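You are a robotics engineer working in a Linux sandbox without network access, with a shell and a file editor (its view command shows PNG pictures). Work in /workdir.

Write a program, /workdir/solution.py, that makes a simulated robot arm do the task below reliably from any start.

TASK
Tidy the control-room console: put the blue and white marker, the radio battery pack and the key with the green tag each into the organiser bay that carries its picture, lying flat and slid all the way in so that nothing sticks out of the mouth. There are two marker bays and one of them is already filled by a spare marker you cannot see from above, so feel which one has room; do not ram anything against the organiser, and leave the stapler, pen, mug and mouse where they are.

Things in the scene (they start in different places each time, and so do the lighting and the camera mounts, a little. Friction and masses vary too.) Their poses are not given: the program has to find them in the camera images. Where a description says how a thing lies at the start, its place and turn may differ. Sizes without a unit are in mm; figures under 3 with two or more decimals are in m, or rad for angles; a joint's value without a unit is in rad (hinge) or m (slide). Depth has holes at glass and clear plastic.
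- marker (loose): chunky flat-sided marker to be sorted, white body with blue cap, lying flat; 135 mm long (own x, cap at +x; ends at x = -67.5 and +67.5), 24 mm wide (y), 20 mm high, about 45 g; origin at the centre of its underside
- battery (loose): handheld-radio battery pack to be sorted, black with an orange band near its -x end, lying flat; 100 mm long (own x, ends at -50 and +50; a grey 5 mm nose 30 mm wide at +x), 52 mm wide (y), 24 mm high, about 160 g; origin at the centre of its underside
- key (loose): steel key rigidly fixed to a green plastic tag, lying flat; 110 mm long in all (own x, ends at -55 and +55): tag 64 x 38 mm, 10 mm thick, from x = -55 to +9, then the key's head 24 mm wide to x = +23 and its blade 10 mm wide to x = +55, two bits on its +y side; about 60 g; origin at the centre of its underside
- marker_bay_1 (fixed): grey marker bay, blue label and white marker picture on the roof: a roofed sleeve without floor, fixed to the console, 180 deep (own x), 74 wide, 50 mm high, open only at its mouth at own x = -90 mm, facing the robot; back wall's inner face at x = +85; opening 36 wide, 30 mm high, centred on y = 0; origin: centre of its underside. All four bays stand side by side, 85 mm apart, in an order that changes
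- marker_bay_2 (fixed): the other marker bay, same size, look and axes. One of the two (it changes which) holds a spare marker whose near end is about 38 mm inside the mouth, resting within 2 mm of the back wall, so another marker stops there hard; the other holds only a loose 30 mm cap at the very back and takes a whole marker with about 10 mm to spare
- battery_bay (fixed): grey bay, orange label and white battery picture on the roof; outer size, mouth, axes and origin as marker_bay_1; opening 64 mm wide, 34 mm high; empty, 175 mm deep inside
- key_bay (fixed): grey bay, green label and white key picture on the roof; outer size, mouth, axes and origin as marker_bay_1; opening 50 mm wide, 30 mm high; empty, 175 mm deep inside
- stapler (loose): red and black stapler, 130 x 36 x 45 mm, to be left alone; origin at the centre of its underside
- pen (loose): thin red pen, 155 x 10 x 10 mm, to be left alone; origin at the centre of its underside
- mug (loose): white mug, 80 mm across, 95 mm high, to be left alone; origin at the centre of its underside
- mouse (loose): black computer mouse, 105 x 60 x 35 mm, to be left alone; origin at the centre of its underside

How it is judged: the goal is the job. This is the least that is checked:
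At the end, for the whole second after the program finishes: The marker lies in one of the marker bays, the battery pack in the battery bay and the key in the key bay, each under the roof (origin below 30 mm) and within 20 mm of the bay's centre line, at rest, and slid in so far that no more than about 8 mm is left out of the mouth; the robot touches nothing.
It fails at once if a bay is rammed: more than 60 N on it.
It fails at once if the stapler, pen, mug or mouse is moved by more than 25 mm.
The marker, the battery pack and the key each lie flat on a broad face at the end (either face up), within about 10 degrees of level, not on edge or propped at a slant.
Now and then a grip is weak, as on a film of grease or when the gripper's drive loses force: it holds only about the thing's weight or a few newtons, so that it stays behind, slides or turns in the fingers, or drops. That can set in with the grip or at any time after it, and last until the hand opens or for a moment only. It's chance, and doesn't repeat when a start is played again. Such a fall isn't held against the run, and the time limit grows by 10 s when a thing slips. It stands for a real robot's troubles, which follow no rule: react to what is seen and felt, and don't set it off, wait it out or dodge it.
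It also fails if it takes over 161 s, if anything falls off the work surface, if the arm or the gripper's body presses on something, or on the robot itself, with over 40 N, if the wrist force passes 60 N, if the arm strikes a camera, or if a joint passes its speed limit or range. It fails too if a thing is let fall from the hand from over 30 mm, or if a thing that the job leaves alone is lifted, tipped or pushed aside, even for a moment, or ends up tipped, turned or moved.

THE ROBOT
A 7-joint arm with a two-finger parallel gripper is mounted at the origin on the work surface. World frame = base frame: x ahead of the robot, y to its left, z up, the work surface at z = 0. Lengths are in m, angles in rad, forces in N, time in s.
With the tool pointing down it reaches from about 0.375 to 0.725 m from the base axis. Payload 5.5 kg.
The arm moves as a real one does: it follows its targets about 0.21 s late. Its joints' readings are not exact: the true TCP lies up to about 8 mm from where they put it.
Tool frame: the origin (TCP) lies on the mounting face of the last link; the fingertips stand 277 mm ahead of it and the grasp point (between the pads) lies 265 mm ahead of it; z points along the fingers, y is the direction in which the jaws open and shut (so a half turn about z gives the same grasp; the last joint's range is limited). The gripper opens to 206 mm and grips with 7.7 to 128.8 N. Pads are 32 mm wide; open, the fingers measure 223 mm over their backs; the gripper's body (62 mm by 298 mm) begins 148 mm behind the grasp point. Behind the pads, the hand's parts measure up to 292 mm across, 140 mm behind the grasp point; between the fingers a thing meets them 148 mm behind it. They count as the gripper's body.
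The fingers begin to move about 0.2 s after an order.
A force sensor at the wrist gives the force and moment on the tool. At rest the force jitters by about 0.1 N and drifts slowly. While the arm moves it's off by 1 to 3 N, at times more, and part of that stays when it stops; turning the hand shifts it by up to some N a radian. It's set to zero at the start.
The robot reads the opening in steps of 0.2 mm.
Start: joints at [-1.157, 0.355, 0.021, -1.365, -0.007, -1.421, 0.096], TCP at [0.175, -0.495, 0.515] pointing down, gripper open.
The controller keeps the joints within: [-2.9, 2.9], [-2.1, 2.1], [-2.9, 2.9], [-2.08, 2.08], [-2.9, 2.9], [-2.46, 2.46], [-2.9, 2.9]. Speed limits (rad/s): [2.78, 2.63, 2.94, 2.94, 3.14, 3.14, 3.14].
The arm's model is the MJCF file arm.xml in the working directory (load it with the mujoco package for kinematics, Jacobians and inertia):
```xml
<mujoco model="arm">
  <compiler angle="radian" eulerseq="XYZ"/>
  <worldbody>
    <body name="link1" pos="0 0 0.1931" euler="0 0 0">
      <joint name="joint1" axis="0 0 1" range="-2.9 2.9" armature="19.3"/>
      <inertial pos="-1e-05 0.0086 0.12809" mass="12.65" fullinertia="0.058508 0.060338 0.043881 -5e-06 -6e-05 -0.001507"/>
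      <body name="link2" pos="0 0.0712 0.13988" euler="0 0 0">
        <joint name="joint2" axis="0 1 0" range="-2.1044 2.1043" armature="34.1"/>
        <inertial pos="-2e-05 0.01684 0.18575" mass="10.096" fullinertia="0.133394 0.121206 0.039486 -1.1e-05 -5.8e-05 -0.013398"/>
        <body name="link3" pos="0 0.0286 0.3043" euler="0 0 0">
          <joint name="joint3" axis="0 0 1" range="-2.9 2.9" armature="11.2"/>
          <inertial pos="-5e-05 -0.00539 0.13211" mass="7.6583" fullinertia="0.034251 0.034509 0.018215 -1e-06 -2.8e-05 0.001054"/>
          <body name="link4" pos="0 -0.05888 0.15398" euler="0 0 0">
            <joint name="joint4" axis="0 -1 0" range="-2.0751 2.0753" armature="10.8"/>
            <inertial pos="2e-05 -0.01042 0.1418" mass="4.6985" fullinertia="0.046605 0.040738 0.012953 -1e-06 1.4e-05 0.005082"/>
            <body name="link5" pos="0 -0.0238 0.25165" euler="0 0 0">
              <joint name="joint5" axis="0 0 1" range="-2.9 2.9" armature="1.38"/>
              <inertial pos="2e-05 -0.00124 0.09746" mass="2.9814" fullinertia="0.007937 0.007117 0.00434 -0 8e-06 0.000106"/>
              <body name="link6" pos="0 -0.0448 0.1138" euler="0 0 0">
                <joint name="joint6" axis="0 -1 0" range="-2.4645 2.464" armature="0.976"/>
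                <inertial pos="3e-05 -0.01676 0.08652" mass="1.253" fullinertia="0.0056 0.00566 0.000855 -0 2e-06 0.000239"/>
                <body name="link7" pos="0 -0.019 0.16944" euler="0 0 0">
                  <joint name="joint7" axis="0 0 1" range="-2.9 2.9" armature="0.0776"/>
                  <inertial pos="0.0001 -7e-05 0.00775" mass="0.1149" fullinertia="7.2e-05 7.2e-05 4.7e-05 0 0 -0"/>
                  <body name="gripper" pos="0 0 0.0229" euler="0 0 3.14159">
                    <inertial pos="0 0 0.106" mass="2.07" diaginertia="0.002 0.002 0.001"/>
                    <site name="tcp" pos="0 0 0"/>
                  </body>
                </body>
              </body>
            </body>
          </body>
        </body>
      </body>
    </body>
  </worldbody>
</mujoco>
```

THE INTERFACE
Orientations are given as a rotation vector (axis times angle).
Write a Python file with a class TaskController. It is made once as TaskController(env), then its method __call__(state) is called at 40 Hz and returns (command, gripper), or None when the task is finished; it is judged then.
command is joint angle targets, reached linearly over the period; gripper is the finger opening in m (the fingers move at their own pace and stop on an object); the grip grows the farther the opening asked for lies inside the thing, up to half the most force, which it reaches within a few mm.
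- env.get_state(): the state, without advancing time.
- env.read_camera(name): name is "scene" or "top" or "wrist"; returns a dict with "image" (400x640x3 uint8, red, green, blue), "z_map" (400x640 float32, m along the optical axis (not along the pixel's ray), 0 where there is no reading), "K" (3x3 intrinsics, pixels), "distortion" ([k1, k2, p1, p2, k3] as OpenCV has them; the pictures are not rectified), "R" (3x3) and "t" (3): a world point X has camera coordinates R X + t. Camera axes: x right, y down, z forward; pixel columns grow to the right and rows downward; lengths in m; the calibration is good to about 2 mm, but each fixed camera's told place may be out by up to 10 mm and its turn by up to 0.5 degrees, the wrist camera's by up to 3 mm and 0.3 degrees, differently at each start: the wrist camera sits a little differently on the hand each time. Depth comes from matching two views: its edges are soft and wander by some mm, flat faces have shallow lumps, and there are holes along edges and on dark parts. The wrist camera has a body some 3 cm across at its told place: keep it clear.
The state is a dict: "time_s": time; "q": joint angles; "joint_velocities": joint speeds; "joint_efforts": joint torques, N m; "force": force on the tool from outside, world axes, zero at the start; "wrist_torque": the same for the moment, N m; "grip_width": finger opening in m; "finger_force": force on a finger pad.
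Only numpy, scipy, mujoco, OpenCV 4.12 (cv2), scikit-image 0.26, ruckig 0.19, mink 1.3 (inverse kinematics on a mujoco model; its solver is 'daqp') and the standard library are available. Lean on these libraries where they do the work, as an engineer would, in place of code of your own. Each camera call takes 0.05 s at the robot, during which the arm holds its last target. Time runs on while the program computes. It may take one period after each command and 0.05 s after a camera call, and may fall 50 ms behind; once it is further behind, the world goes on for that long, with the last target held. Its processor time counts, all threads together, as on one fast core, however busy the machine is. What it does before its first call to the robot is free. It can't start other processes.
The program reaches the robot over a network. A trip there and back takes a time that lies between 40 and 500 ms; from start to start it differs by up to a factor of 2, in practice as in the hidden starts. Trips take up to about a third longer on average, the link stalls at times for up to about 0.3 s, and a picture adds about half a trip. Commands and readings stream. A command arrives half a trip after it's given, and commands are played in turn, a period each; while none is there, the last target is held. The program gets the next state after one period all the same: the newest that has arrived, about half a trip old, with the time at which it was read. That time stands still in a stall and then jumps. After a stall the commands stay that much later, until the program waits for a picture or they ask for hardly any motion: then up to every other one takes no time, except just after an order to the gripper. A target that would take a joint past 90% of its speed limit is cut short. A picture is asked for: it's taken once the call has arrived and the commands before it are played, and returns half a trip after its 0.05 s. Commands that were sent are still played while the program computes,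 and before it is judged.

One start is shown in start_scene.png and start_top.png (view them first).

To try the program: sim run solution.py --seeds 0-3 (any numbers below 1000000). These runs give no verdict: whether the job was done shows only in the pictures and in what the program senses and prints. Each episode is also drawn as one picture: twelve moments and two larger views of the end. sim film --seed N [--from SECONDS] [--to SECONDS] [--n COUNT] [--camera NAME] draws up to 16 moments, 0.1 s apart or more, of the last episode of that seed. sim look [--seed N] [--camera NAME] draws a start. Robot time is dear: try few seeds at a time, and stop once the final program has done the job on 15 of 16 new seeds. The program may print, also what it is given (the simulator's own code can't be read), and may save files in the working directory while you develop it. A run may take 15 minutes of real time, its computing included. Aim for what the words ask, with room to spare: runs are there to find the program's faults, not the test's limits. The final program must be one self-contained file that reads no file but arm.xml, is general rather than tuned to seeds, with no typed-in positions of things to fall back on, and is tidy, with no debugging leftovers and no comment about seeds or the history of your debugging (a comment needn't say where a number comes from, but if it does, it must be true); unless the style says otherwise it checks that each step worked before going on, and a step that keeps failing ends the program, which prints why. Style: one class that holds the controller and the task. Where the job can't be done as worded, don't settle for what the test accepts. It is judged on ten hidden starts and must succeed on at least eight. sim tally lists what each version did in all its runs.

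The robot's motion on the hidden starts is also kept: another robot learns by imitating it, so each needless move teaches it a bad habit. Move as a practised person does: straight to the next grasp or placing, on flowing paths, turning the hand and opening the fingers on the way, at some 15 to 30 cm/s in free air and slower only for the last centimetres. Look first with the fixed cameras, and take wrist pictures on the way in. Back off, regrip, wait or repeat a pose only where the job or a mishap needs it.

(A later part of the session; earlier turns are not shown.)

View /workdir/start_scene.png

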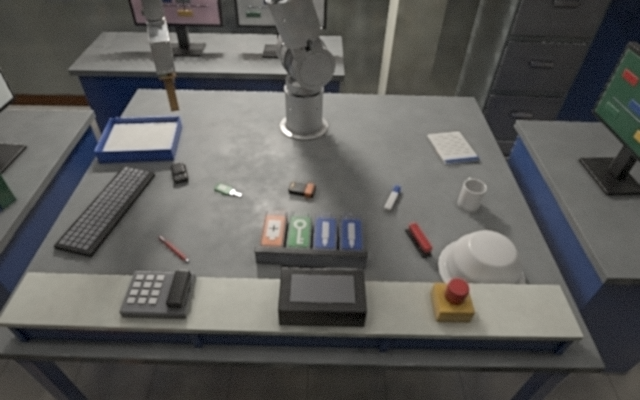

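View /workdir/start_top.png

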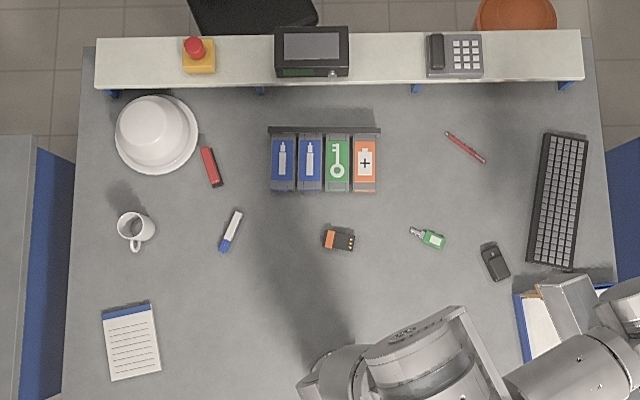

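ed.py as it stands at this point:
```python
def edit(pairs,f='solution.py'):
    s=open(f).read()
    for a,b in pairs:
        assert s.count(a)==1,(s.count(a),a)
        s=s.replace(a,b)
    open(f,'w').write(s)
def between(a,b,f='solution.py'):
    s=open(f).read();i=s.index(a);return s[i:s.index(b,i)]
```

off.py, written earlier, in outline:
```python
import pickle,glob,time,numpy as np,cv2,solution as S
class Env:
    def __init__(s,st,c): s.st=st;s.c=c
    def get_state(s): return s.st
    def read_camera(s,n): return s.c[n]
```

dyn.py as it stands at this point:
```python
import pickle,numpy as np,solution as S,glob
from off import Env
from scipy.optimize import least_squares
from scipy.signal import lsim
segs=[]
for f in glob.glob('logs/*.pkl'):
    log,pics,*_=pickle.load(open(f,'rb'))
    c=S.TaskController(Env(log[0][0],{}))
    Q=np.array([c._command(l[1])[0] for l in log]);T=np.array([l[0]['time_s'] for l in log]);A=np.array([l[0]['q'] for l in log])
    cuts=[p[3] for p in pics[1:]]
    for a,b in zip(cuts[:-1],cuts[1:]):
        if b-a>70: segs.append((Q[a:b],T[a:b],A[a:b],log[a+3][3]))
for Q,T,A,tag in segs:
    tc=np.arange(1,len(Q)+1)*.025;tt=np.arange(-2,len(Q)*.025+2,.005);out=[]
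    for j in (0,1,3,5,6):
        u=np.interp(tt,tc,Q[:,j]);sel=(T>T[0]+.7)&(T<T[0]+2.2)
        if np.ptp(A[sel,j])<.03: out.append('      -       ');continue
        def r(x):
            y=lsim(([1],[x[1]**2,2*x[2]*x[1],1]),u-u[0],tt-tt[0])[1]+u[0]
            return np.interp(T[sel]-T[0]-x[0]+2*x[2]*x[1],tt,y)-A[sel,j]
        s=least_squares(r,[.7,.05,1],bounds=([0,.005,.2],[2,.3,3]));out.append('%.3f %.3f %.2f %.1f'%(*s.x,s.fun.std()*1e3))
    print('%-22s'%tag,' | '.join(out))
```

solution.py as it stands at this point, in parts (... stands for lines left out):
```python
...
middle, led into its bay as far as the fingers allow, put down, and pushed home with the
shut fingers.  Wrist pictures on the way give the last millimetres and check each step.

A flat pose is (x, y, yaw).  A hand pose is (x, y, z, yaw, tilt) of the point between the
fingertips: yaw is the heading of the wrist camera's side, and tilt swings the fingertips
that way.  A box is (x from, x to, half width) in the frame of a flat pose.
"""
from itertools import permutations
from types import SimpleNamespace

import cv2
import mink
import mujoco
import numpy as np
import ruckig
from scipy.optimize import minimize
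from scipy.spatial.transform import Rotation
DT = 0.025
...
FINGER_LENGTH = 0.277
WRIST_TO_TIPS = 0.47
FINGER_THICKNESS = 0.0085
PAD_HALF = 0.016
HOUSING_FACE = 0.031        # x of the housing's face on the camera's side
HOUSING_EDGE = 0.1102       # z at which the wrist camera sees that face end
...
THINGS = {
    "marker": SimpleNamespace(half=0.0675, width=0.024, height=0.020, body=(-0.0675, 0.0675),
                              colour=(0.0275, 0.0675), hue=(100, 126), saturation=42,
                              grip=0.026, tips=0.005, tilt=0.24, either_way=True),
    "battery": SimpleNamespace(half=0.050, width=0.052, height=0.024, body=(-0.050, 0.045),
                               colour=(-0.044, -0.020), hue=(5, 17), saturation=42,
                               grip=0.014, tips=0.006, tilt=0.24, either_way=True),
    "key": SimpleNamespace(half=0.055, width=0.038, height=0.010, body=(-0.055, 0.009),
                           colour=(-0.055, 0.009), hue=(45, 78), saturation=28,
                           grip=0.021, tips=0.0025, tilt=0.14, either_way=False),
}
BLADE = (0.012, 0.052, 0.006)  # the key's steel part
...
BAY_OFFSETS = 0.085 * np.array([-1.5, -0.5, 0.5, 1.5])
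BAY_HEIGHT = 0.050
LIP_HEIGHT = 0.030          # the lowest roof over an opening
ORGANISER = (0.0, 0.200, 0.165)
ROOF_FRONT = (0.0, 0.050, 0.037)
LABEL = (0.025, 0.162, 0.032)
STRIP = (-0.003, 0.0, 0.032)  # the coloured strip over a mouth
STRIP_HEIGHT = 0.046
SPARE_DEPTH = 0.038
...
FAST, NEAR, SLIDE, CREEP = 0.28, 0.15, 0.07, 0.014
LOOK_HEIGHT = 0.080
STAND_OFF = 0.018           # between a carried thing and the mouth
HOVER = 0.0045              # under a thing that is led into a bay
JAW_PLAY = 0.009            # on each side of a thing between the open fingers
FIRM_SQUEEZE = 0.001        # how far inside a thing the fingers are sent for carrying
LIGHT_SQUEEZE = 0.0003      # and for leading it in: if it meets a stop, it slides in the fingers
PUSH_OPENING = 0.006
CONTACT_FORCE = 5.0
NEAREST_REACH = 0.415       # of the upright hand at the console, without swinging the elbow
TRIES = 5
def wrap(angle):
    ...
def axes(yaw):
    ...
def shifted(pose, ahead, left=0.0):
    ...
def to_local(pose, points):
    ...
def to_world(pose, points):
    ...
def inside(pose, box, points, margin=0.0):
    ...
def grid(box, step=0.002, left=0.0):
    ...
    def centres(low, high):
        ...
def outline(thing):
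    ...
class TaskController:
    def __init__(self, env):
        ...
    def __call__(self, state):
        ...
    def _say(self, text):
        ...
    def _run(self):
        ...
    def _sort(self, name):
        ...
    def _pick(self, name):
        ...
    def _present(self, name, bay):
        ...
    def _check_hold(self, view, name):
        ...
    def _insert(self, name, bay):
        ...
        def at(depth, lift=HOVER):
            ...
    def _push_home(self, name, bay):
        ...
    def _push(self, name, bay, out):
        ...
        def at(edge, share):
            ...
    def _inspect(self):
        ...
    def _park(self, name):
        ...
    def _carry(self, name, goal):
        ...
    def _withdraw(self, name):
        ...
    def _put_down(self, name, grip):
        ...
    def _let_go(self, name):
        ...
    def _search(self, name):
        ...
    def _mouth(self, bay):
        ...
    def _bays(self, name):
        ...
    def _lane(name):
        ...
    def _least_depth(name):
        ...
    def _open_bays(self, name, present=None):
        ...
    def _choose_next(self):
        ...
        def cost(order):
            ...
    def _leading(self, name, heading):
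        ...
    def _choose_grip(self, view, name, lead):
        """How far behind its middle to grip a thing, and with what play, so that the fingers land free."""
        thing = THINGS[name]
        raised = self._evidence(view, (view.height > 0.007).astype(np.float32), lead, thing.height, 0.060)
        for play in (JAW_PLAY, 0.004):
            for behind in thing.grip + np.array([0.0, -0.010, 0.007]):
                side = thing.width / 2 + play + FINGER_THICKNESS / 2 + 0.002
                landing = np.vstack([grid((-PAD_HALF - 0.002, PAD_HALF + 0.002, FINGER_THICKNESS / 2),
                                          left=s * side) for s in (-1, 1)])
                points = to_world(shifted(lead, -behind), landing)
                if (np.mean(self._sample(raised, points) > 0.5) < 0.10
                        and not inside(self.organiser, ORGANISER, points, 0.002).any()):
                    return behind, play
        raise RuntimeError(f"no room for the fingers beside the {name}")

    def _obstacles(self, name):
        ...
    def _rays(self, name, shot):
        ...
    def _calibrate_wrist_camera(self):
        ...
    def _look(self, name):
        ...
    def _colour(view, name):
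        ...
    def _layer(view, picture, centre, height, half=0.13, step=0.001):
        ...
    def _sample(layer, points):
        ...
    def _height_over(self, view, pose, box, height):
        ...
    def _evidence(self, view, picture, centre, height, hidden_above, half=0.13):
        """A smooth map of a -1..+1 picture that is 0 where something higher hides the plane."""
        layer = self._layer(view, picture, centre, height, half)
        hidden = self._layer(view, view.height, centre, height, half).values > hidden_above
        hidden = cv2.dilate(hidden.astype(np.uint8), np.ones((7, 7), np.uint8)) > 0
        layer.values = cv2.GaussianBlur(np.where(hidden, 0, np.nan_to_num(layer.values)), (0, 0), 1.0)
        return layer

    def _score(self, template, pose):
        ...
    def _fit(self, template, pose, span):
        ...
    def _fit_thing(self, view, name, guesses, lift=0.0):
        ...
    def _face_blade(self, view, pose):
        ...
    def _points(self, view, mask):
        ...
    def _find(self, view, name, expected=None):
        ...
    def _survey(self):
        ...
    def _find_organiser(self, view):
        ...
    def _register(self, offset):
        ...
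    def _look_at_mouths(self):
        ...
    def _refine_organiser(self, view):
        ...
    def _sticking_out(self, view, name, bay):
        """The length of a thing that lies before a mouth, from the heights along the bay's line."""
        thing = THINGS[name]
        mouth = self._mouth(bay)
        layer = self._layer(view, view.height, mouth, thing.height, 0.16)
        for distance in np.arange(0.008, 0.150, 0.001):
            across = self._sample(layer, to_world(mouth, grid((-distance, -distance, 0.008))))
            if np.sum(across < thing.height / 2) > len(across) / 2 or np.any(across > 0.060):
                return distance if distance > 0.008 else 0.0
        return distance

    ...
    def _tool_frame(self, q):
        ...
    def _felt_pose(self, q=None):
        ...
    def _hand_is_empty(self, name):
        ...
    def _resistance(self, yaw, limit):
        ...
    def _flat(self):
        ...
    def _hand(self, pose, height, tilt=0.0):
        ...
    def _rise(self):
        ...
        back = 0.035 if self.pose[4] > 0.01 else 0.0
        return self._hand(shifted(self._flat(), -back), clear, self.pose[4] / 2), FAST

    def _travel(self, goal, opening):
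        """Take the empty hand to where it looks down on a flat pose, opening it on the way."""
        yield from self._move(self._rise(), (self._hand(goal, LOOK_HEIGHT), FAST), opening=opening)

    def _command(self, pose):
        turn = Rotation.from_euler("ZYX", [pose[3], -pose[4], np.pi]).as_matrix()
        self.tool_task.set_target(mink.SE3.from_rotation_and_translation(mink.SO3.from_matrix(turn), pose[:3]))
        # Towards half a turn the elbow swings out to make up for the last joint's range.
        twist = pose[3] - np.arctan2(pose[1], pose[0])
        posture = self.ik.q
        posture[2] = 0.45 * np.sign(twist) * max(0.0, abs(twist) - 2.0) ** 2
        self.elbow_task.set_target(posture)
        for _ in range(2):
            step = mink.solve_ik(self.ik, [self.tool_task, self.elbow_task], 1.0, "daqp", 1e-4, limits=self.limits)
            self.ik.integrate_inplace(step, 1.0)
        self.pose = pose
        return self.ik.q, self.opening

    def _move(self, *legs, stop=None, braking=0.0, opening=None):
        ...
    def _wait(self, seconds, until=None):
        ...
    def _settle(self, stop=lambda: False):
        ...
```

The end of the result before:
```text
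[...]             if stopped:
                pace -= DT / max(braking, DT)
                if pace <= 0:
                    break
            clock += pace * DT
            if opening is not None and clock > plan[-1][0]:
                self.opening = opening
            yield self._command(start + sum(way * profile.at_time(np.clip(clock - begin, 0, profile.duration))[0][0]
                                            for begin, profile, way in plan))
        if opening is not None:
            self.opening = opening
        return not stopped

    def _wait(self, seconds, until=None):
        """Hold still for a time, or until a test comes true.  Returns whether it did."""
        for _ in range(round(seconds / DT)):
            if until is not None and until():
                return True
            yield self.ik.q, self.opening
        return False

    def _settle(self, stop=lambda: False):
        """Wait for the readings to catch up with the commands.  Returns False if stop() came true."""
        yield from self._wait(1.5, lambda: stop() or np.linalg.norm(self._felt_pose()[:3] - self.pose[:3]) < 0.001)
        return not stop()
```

```bash
cd /workdir; python - <<'E'
from ed import *
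edit([
("from itertools import permutations","from itertools import permutations, product"),
(between("        for play in (JAW_PLAY, 0.004):","        raise RuntimeError(f\"no room for the fingers"),
'''        for covered, play, slide in product((0.02, 0.10), (JAW_PLAY, 0.004), (0.0, -0.010, 0.007)):
            side = thing.width / 2 + play + FINGER_THICKNESS / 2 + 0.002
            landing = np.vstack([grid((-PAD_HALF - 0.002, PAD_HALF + 0.002, FINGER_THICKNESS / 2), left=s * side)
                                 for s in (-1, 1)])
            points = to_world(shifted(lead, -thing.grip - slide), landing)
            if (np.mean(self._sample(raised, points) > 0.5) < covered
                    and not inside(self.organiser, ORGANISER, points, 0.002).any()):
                return thing.grip + slide, play
'''),
('"""A smooth map of a -1..+1 picture that is 0 where something higher hides the plane."""','"""A smooth map of a picture that is 0 where the plane is out of view or hidden by something higher."""'),
('''        """The length of a thing that lies before a mouth, from the heights along the bay's line."""''',
'''        """The length of a thing that lies before a mouth, from the heights along the bay's line.

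        The last 8 mm are lost in the soft depth edge of the bay and read as 0.
        """'''),
('''    def _command(self, pose):
''','''    def _command(self, pose):
        """The joint targets and the opening for a hand pose close to the last one."""
'''),
])
E
cat > off4.py <<'E'
from off import *
for f in glob.glob('logs/*.pkl'):
    log,pics,*_=pickle.load(open(f,'rb'));D={'wrist':pics[0][2],'top':pics[1][2]};c=S.TaskController(Env(log[0][0],D));c._calibrate_wrist_camera();c._survey();o=[]
    for n,tag,shot,_ in pics[2:]:
        D['wrist']=shot
        if tag.startswith('_pick'):
            k=tag.split()[1];v=c._look('wrist');p=c._find(v,k,c.loose[k])
            if p is None: o.append(None);continue
            c._register(p[:2]-c.loose[k][:2]);c.loose[k]=p;g=c._choose_grip(v,k,c._leading(k,v.hand[2]));o.append((k[0],round(1e3*(g[0]-S.THINGS[k].grip)),round(g[1]*1e3)))
    print(f,o)
E
python off4.py; sim run solution.py --seeds 200-203
```

```text
logs/0.08376.pkl [('k', 0, 9), ('b', 0, 9), ('m', 0, 9), ('m', 0, 9), ('m', 0, 9)]
logs/0.08134.pkl [('b', 0, 9), ('b', 0, 9), ('m', 0, 9), ('m', 0, 9), ('k', 0, 9)]
logs/0.07016.pkl [('b', 0, 9), ('m', 0, 9), ('k', 0, 9)]
logs/0.08945.pkl [('k', 0, 9), ('m', 0, 9), ('b', 0, 9)]
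logs/0.08350.pkl [('b', 0, 9), ('m', 0, 9), ('k', 0, 9)]
logs/0.04452.pkl [('m', 0, 9), ('m', 0, 9), ('m', 0, 9), ('m', 0, 9), ('m', 0, 9), None, ('m', 0, 9), ('k', 0, 9), ('b', 0, 9), ('b', 0, 9), ('b', 0, 9)]
logs/0.03577.pkl [('m', 0, 9), ('m', 0, 9), ('b', 0, 9), ('b', 0, 9), ('k', 0, 9), ('k', 0, 9), ('k', 0, 9)]
logs/0.05201.pkl [('m', 0, 9), ('b', 0, 9), ('k', 0, 9)]
logs/0.07261.pkl [('k', 0, 9), ('m', 0, 9), ('b', 0, 9)]
logs/0.06653.pkl [('b', 0, 9), ('k', 0, 9), ('m', 0, 9)]
logs/0.09620.pkl [('b', 0, 9), ('m', 0, 9), ('k', 0, 9)]
logs/0.08924.pkl [('b', 0, 9), ('k', 0, 9), ('m', 0, 9), ('m', 0, 9)]
logs/0.06274.pkl [('b', 0, 9), ('m', 0, 9), ('k', 0, 9)]
logs/0.06972.pkl [('k', 0, 9), ('b', 0, 9), ('m', 0, 9)]
seed 200: ran (49.88 s, 0.21 s of it while the program computed)
  peaks (forces smoothed over 0.04 s; joint_speed as a share of its limit): {'wrist_N': 18.43, 'joint_speed': 0.56}
  printed:
    [ 15.3 s] battery is in
    [ 30.8 s] key is in
    [ 46.6 s] marker is in
    [ 48.4 s] all three things are in their bays
seed 201: ran (51.88 s, 0.11 s of it while the program computed)
  peaks (forces smoothed over 0.04 s; joint_speed as a share of its limit): {'wrist_N': 9.36, 'joint_speed': 0.54}
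  printed:
    [ 16.8 s] battery is in
    [ 32.9 s] key is in
    [ 48.5 s] marker is in
    [ 50.3 s] all three things are in their bays
seed 202: ran (48.74 s, 0.2 s of it while the program computed)
  peaks (forces smoothed over 0.04 s; joint_speed as a share of its limit): {'wrist_N': 14.62, 'joint_speed': 0.52}
  printed:
    [ 15.7 s] battery is in
    [ 31.5 s] marker is in
    [ 45.6 s] key is in
    [ 47.2 s] all three things are in their bays
seed 203: ran (50.03 s, 0.16 s of it while the program computed)
  peaks (forces smoothed over 0.04 s; joint_speed as a share of its limit): {'wrist_N': 8.41, 'joint_speed': 0.53}
  printed:
    [ 18.8 s] marker is in
    [ 32.6 s] key is in
    [ 46.9 s] battery is in
    [ 48.5 s] all three things are in their bays
seed 200 drawn, picture: /workdir/pics/film_59_200.png
seed 201 drawn, picture: /workdir/pics/film_59_201.png
seed 202 drawn, picture: /workdir/pics/film_59_202.png
seed 203 drawn, picture: /workdir/pics/film_59_203.png
4 run
```

```bash
cd /workdir; sim run solution.py --seeds 204-209 | grep -v drawn; sim run solution.py --seeds 210-215 | grep -v drawn
python - <<'E'
import glob,cv2,numpy as np
ims=[]
for s in range(200,216):
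    f=sorted(glob.glob(f'pics/film_*_{s}.png'))[-1];im=cv2.imread(f);a=im[675:];a=np.hstack([cv2.resize(a[:260,:600],(360,156)),cv2.resize(a[80:340,600:],(600,260))[:, :]][:1]+[cv2.resize(a[80:340,600:],(360,156))]);a=cv2.resize(a,None,fx=1.35,fy=1.35);cv2.putText(a,str(s),(5,200),0,.7,(0,255,255),2);ims.append(a)
cv2.imwrite('m.png',np.vstack([np.hstack(ims[i:i+2]) for i in range(0,16,2)]))
E
```

View /workdir/m.png

```text
seed 204: ran (50.33 s, 0.09 s of it while the program computed)
  peaks (forces smoothed over 0.04 s; joint_speed as a share of its limit): {'wrist_N': 10.85, 'joint_speed': 0.56}
  printed:
    [ 17.1 s] key is in
    [ 30.5 s] battery is in
    [ 46.8 s] marker is in
    [ 48.8 s] all three things are in their bays
seed 205: ran (54.54 s, 0.08 s of it while the program computed)
  peaks (forces smoothed over 0.04 s; joint_speed as a share of its limit): {'wrist_N': 15.67, 'joint_speed': 0.51}
  printed:
    [ 17.2 s] key is in
    [ 30.4 s] battery is in
    [ 40.6 s] this marker bay holds the spare
    [ 51.3 s] marker is in
    [ 52.9 s] all three things are in their bays
seed 206: ran (56.03 s, 0.09 s of it while the program computed)
  peaks (forces smoothed over 0.04 s; joint_speed as a share of its limit): {'wrist_N': 22.76, 'joint_speed': 0.55}
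  printed:
    [ 14.1 s] battery is in
    [ 23.3 s] this marker bay holds the spare
    [ 33.4 s] marker is in
    [ 41.8 s] key: it has shifted in the fingers
    [ 53.0 s] key is in
    [ 54.5 s] all three things are in their bays
seed 207: ran (52.0 s, 0.1 s of it while the program computed)
  peaks (forces smoothed over 0.04 s; joint_speed as a share of its limit): {'wrist_N': 13.12, 'joint_speed': 0.39}
  printed:
    [ 15.5 s] battery is in
    [ 24.1 s] this marker bay holds the spare
    [ 33.9 s] marker is in
    [ 48.9 s] key is in
    [ 50.5 s] all three things are in their bays
seed 208: ran (49.77 s, 0.1 s of it while the program computed)
  peaks (forces smoothed over 0.04 s; joint_speed as a share of its limit): {'wrist_N': 20.87, 'joint_speed': 0.49}
  printed:
    [ 16.8 s] key is in
    [ 30.0 s] battery is in
    [ 46.5 s] marker is in
    [ 48.2 s] all three things are in their bays
seed 209: ran (55.38 s, 0.09 s of it while the program computed)
  peaks (forces smoothed over 0.04 s; joint_speed as a share of its limit): {'wrist_N': 10.42, 'joint_speed': 0.56}
  printed:
    [ 18.1 s] key is in
    [ 26.9 s] this marker bay holds the spare
    [ 38.0 s] marker is in
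    [ 52.1 s] battery is in
    [ 53.8 s] all three things are in their bays
6 run
seed 210: ran (48.97 s, 0.2 s of it while the program computed)
  peaks (forces smoothed over 0.04 s; joint_speed as a share of its limit): {'wrist_N': 23.37, 'joint_speed': 0.57}
  printed:
    [ 16.7 s] key is in
    [ 32.2 s] marker is in
    [ 45.5 s] battery is in
    [ 47.4 s] all three things are in their bays
seed 211: ran (47.93 s, 0.11 s of it while the program computed)
  peaks (forces smoothed over 0.04 s; joint_speed as a share of its limit): {'wrist_N': 14.24, 'joint_speed': 0.43}
  printed:
    [ 16.6 s] battery is in
    [ 30.9 s] marker is in
    [ 44.9 s] key is in
    [ 46.4 s] all three things are in their bays
seed 212: ran (48.42 s, 0.19 s of it while the program computed)
  peaks (forces smoothed over 0.04 s; joint_speed as a share of its limit): {'wrist_N': 7.16, 'joint_speed': 0.48}
  printed:
    [ 16.5 s] key is in
    [ 32.1 s] marker is in
    [ 45.4 s] battery is in
    [ 46.9 s] all three things are in their bays
seed 213: ran (57.06 s, 0.09 s of it while the program computed)
  peaks (forces smoothed over 0.04 s; joint_speed as a share of its limit): {'wrist_N': 13.15, 'joint_speed': 0.56}
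  printed:
    [ 15.3 s] battery is in
    [ 28.7 s] key is in
    [ 38.2 s] this marker bay holds the spare
    [ 41.9 s] marker: it has shifted in the fingers
    [ 54.0 s] marker is in
    [ 55.5 s] all three things are in their bays
seed 214: ran (49.65 s, 0.08 s of it while the program computed)
  peaks (forces smoothed over 0.04 s; joint_speed as a share of its limit): {'wrist_N': 6.75, 'joint_speed': 0.32}
  printed:
    [ 16.4 s] battery is in
    [ 31.1 s] key is in
    [ 46.2 s] marker is in
    [ 48.1 s] all three things are in their bays
seed 215: ran (65.58 s, 0.19 s of it while the program computed)
  peaks (forces smoothed over 0.04 s; joint_speed as a share of its limit): {'wrist_N': 15.47, 'joint_speed': 0.57}
  printed:
    [  9.7 s] marker: it has shifted in the fingers
    [ 17.4 s] this marker bay holds the spare
    [ 28.5 s] marker is in
    [ 33.6 s] battery: it slipped from the fingers
    [ 46.9 s] battery is in
    [ 62.3 s] key is in
    [ 63.9 s] all three things are in their bays
6 run
```

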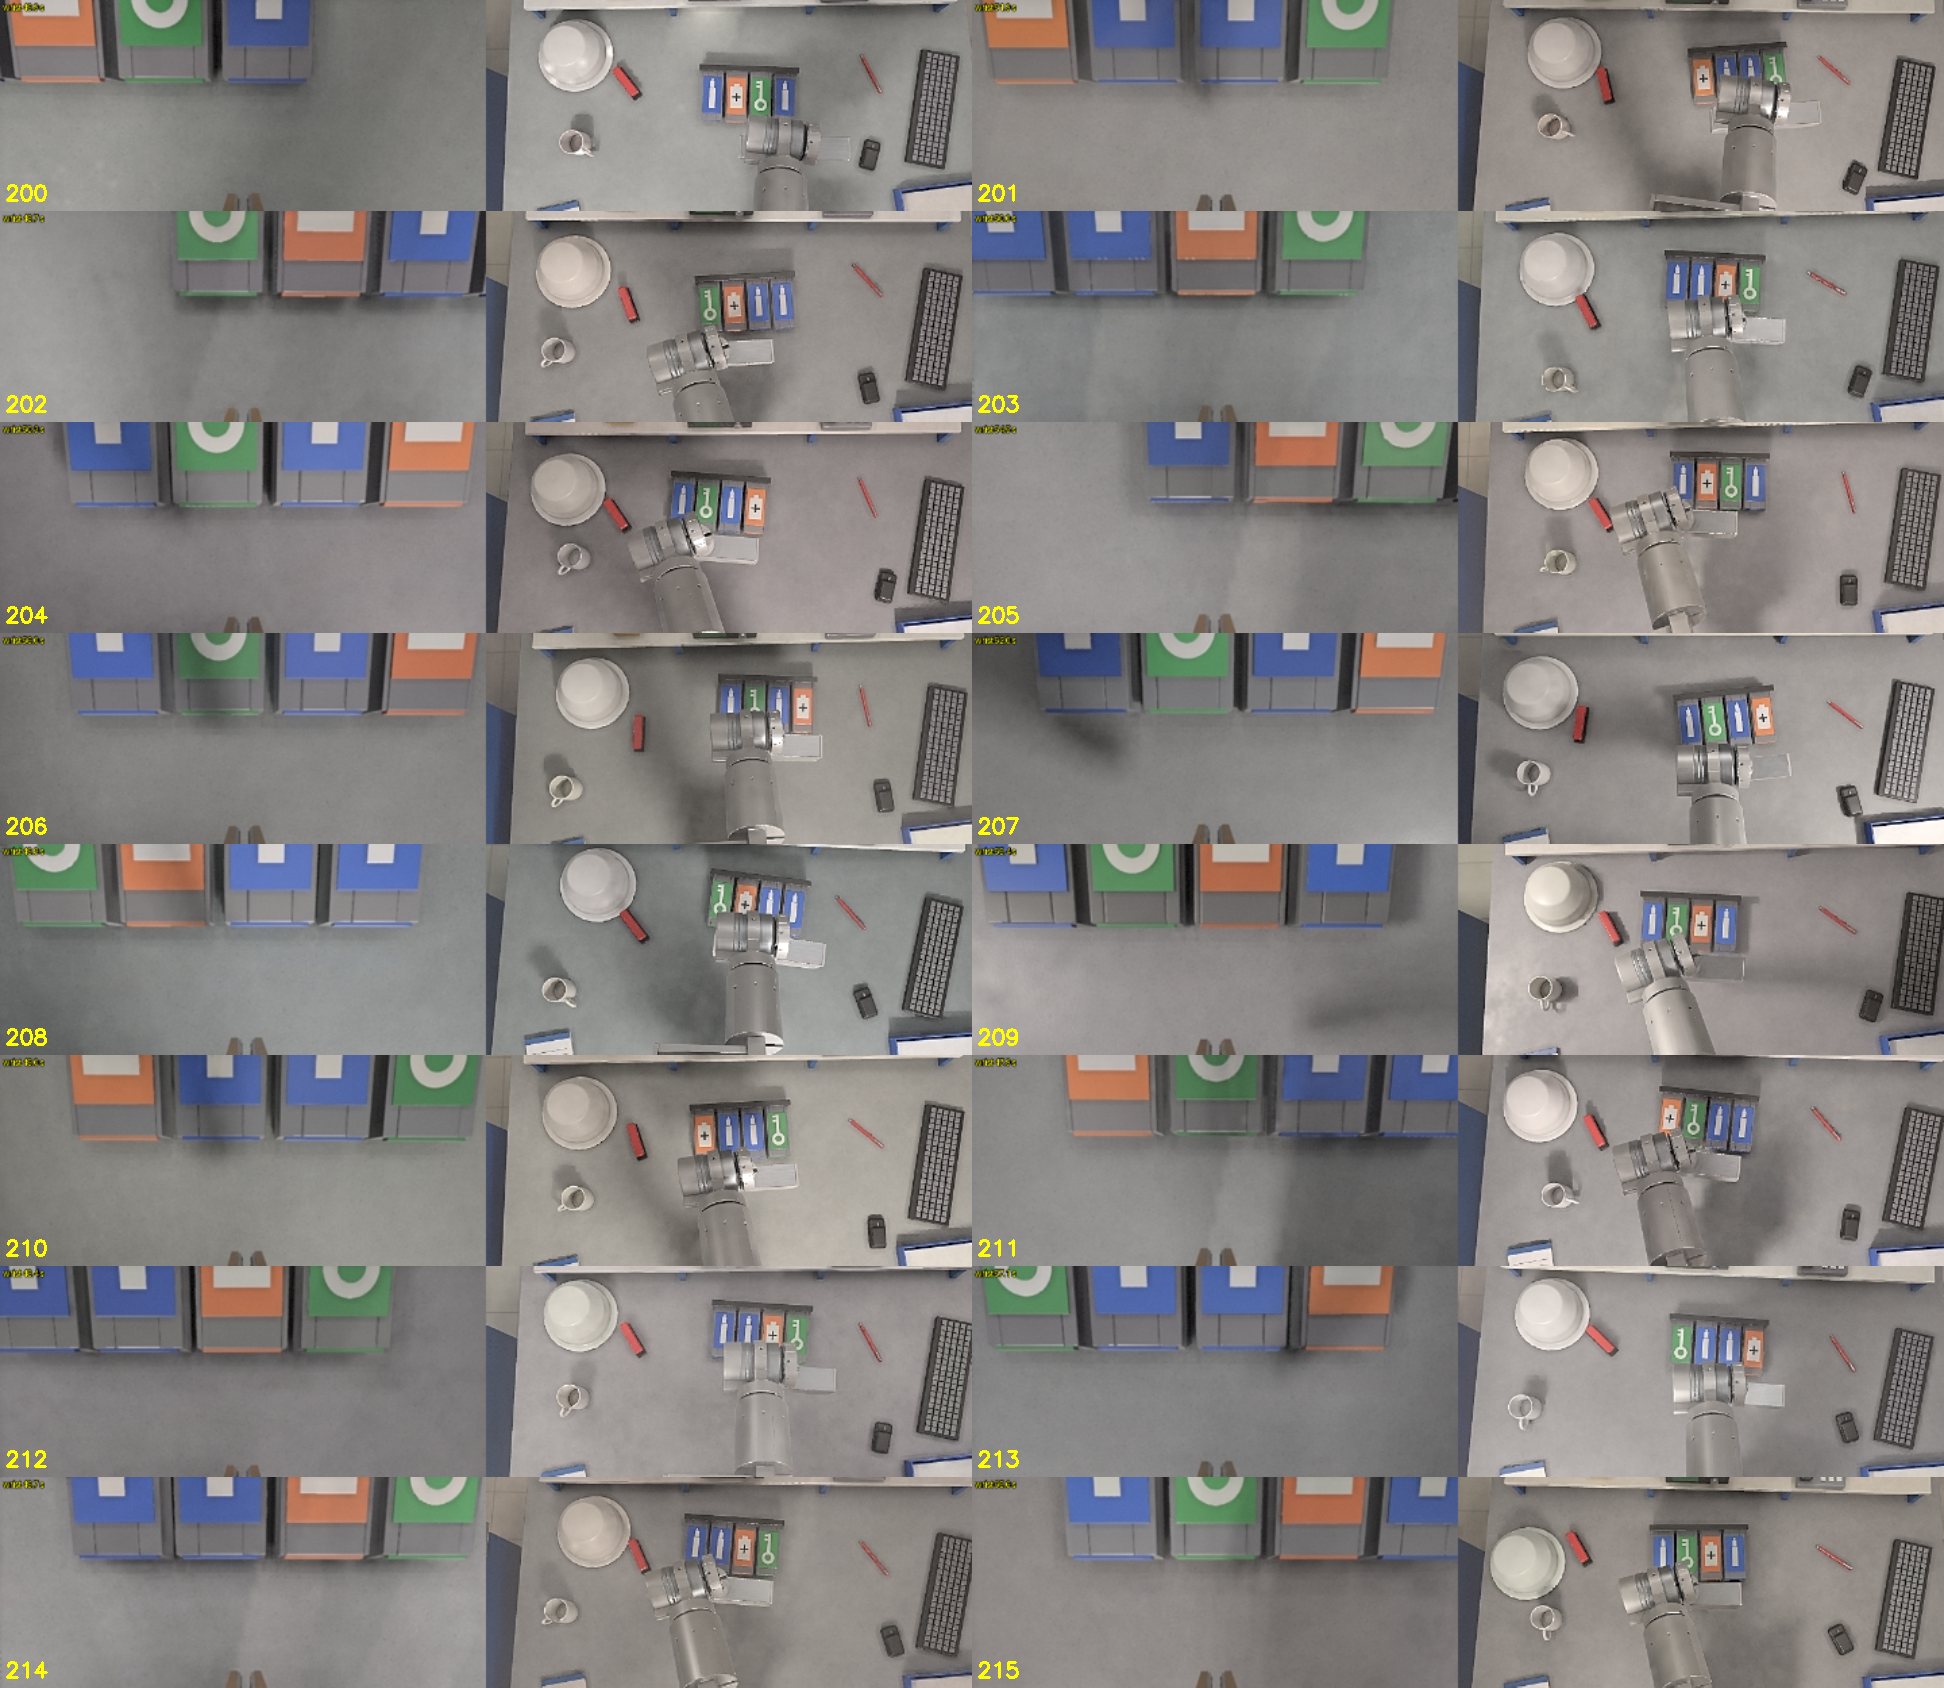

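```bash
cd /workdir; for s in $(seq 200 215); do sim film --seed $s --n 2 --camera top | grep -o '/workdir/pics/[^ ]*png'; done > fl.txt
python - <<'E'
import cv2,numpy as np
o=[]
for f in open('fl.txt').read().split():
    im=cv2.imread(f);h,w=im.shape[:2]
    a,b=(im[:,:w//2],im[:,w//2:2*(w//2)]) if w>1.7*h else (im[:h//2],im[h//2:])
    g=lambda x:cv2.cvtColor(x,cv2.COLOR_BGR2GRAY)
    o.append(cv2.resize(np.dstack([g(b),g(b),g(a)]),(500,312)))
print(im.shape);cv2.imwrite('m.png',np.vstack([np.hstack(o[i:i+4]) for i in range(0,16,4)]))
E
sim tally | tail -8
```

View /workdir/m.png

```text
(450, 1200, 3)
version 5, dev.py: 2 runs, on seeds 0-1; peak wrist force 12 N, highest fall 0 mm, largest shift of a thing to be left alone 2 mm
version 6, dev.py: 3 runs, on seeds 6-8; peak wrist force 61 N, highest fall 20 mm, largest shift of a thing to be left alone 2 mm
version 7, dev.py: 2 runs, on seeds 6-7; peak wrist force 71 N, highest fall 26 mm, largest shift of a thing to be left alone 2 mm
version 8, dev.py: 1 runs, on seeds 9; peak wrist force 12 N, highest fall 0 mm, largest shift of a thing to be left alone 2 mm
version 9, surv.py: 24 runs, on seeds 100-123; peak wrist force 0 N, highest fall 0 mm, largest shift of a thing to be left alone 0 mm
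version 10, dev.py: 5 runs, on seeds 102,105-106,110,119; peak wrist force 15 N, highest fall 0 mm, largest shift of a thing to be left alone 2 mm
version 11, dev.py: 1 runs, on seeds 105; peak wrist force 13 N, highest fall 0 mm, largest shift of a thing to be left alone 2 mm
version 12, solution.py as it stands: 16 runs, on seeds 200-215; peak wrist force 23 N, highest fall 0 mm, largest shift of a thing to be left alone 2 mm
```

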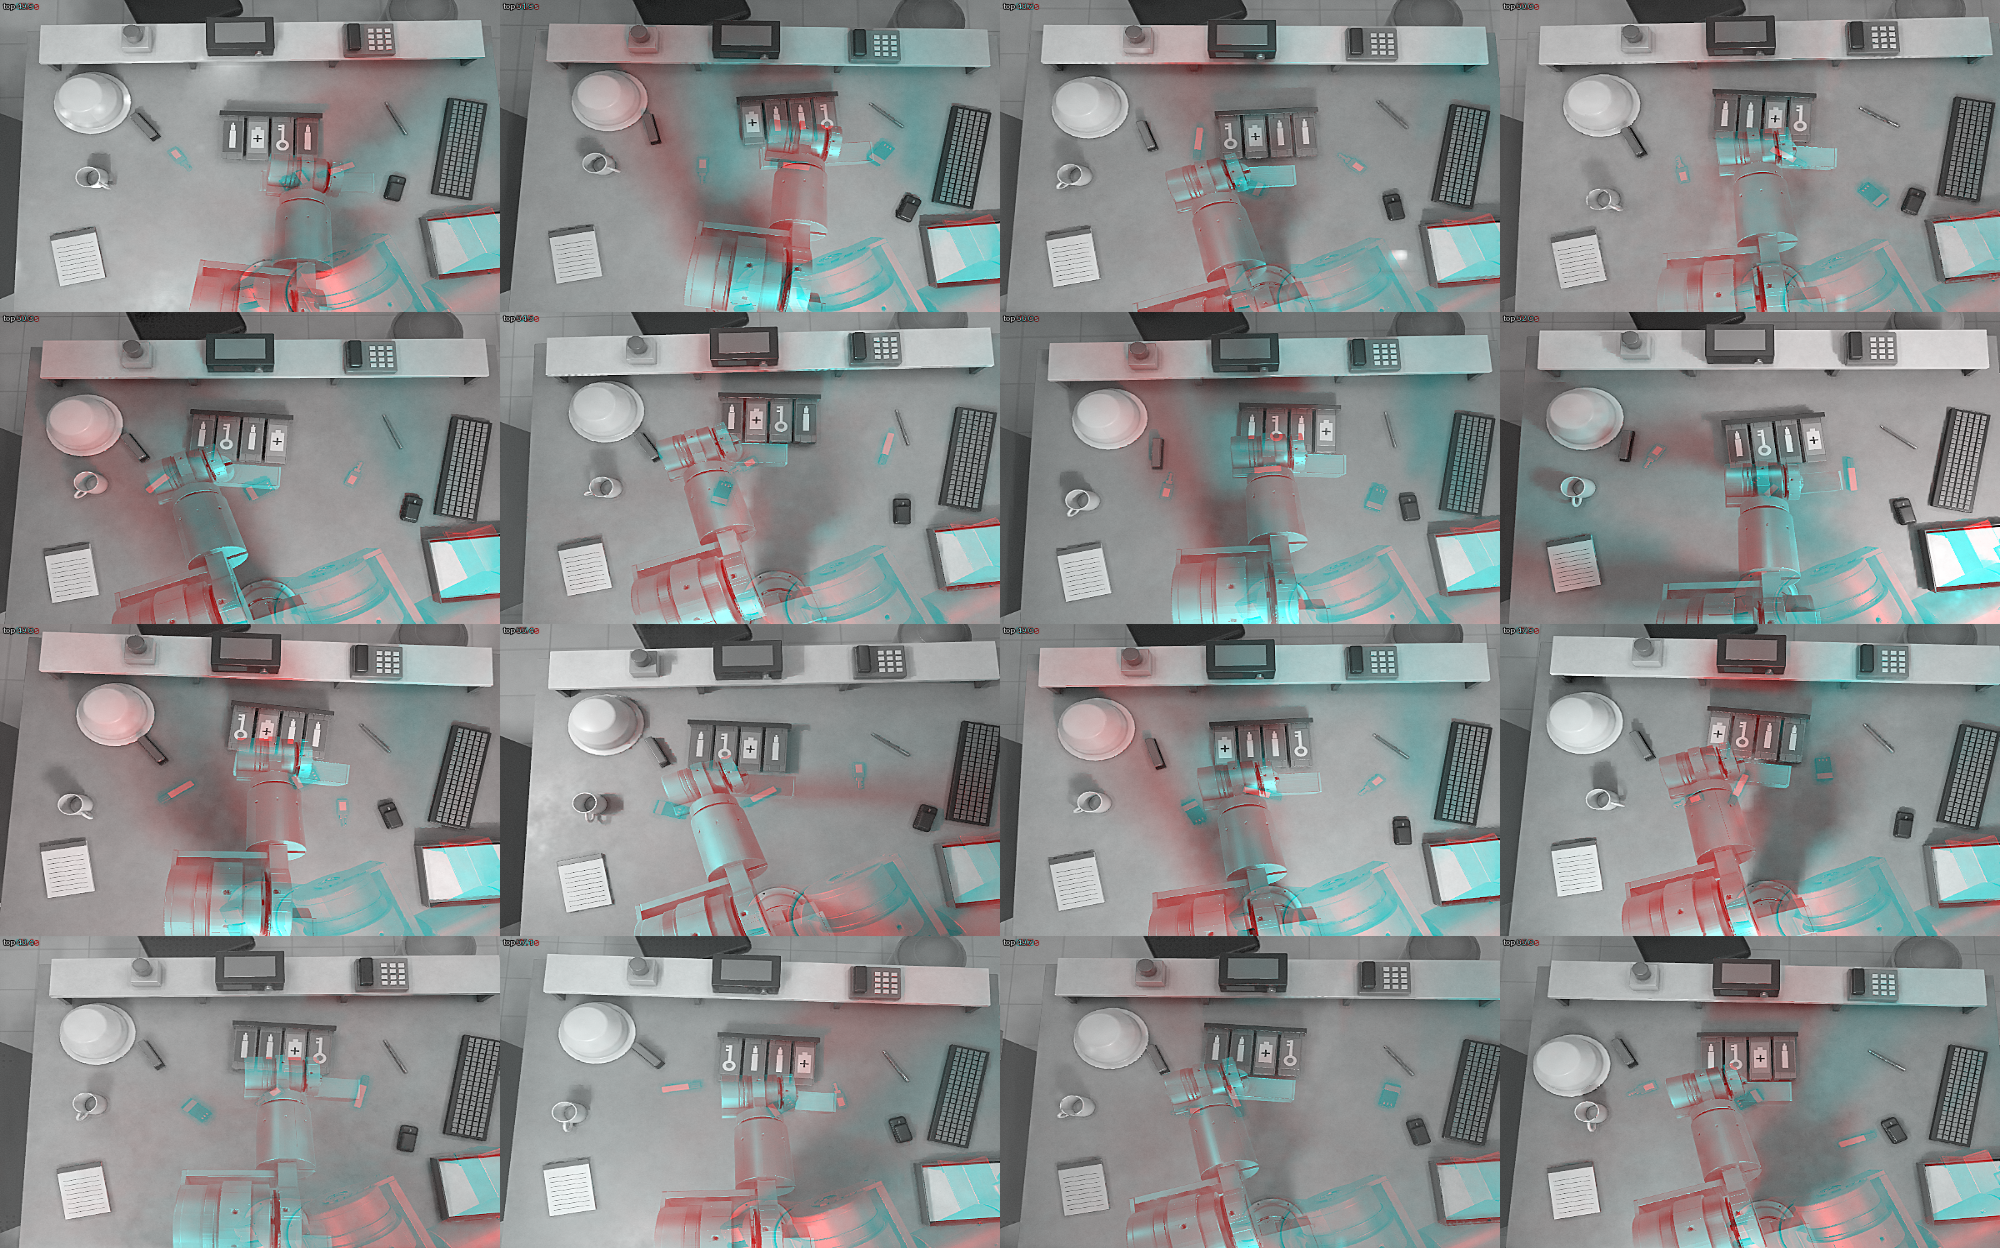

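```bash
cd /workdir; sim tally | head -6; mkdir -p dev && mv a?.py core.py d.py dev*.py dyn*.py ed.py g*.py ik*.py inject.py off*.py p2_body.py parkinj.py probe.py pv.py surv.py touch.py tr.py v.py m*.png *.txt data logs dev/; rm -rf __pycache__; ls
```

```text
version 1, probe.py: 8 runs, on seeds 0-7; peak wrist force 0 N, highest fall 0 mm, largest shift of a thing to be left alone 0 mm
version 2, probe.py: 3 runs, on seeds 0-2; peak wrist force 52 N, highest fall 0 mm, largest shift of a thing to be left alone 0 mm
version 3, dev.py: 3 runs, on seeds 0-2; peak wrist force 24 N, highest fall 0 mm, largest shift of a thing to be left alone 0 mm
version 4, dev.py: 3 runs, on seeds 3-5; peak wrist force 11 N, highest fall 0 mm, largest shift of a thing to be left alone 0 mm
version 5, dev.py: 2 runs, on seeds 0-1; peak wrist force 12 N, highest fall 0 mm, largest shift of a thing to be left alone 2 mm
version 6, dev.py: 3 runs, on seeds 6-8; peak wrist force 61 N, highest fall 20 mm, largest shift of a thing to be left alone 2 mm
arm.xml
dev
pics
solution.py
start_scene.png
start_top.png
```

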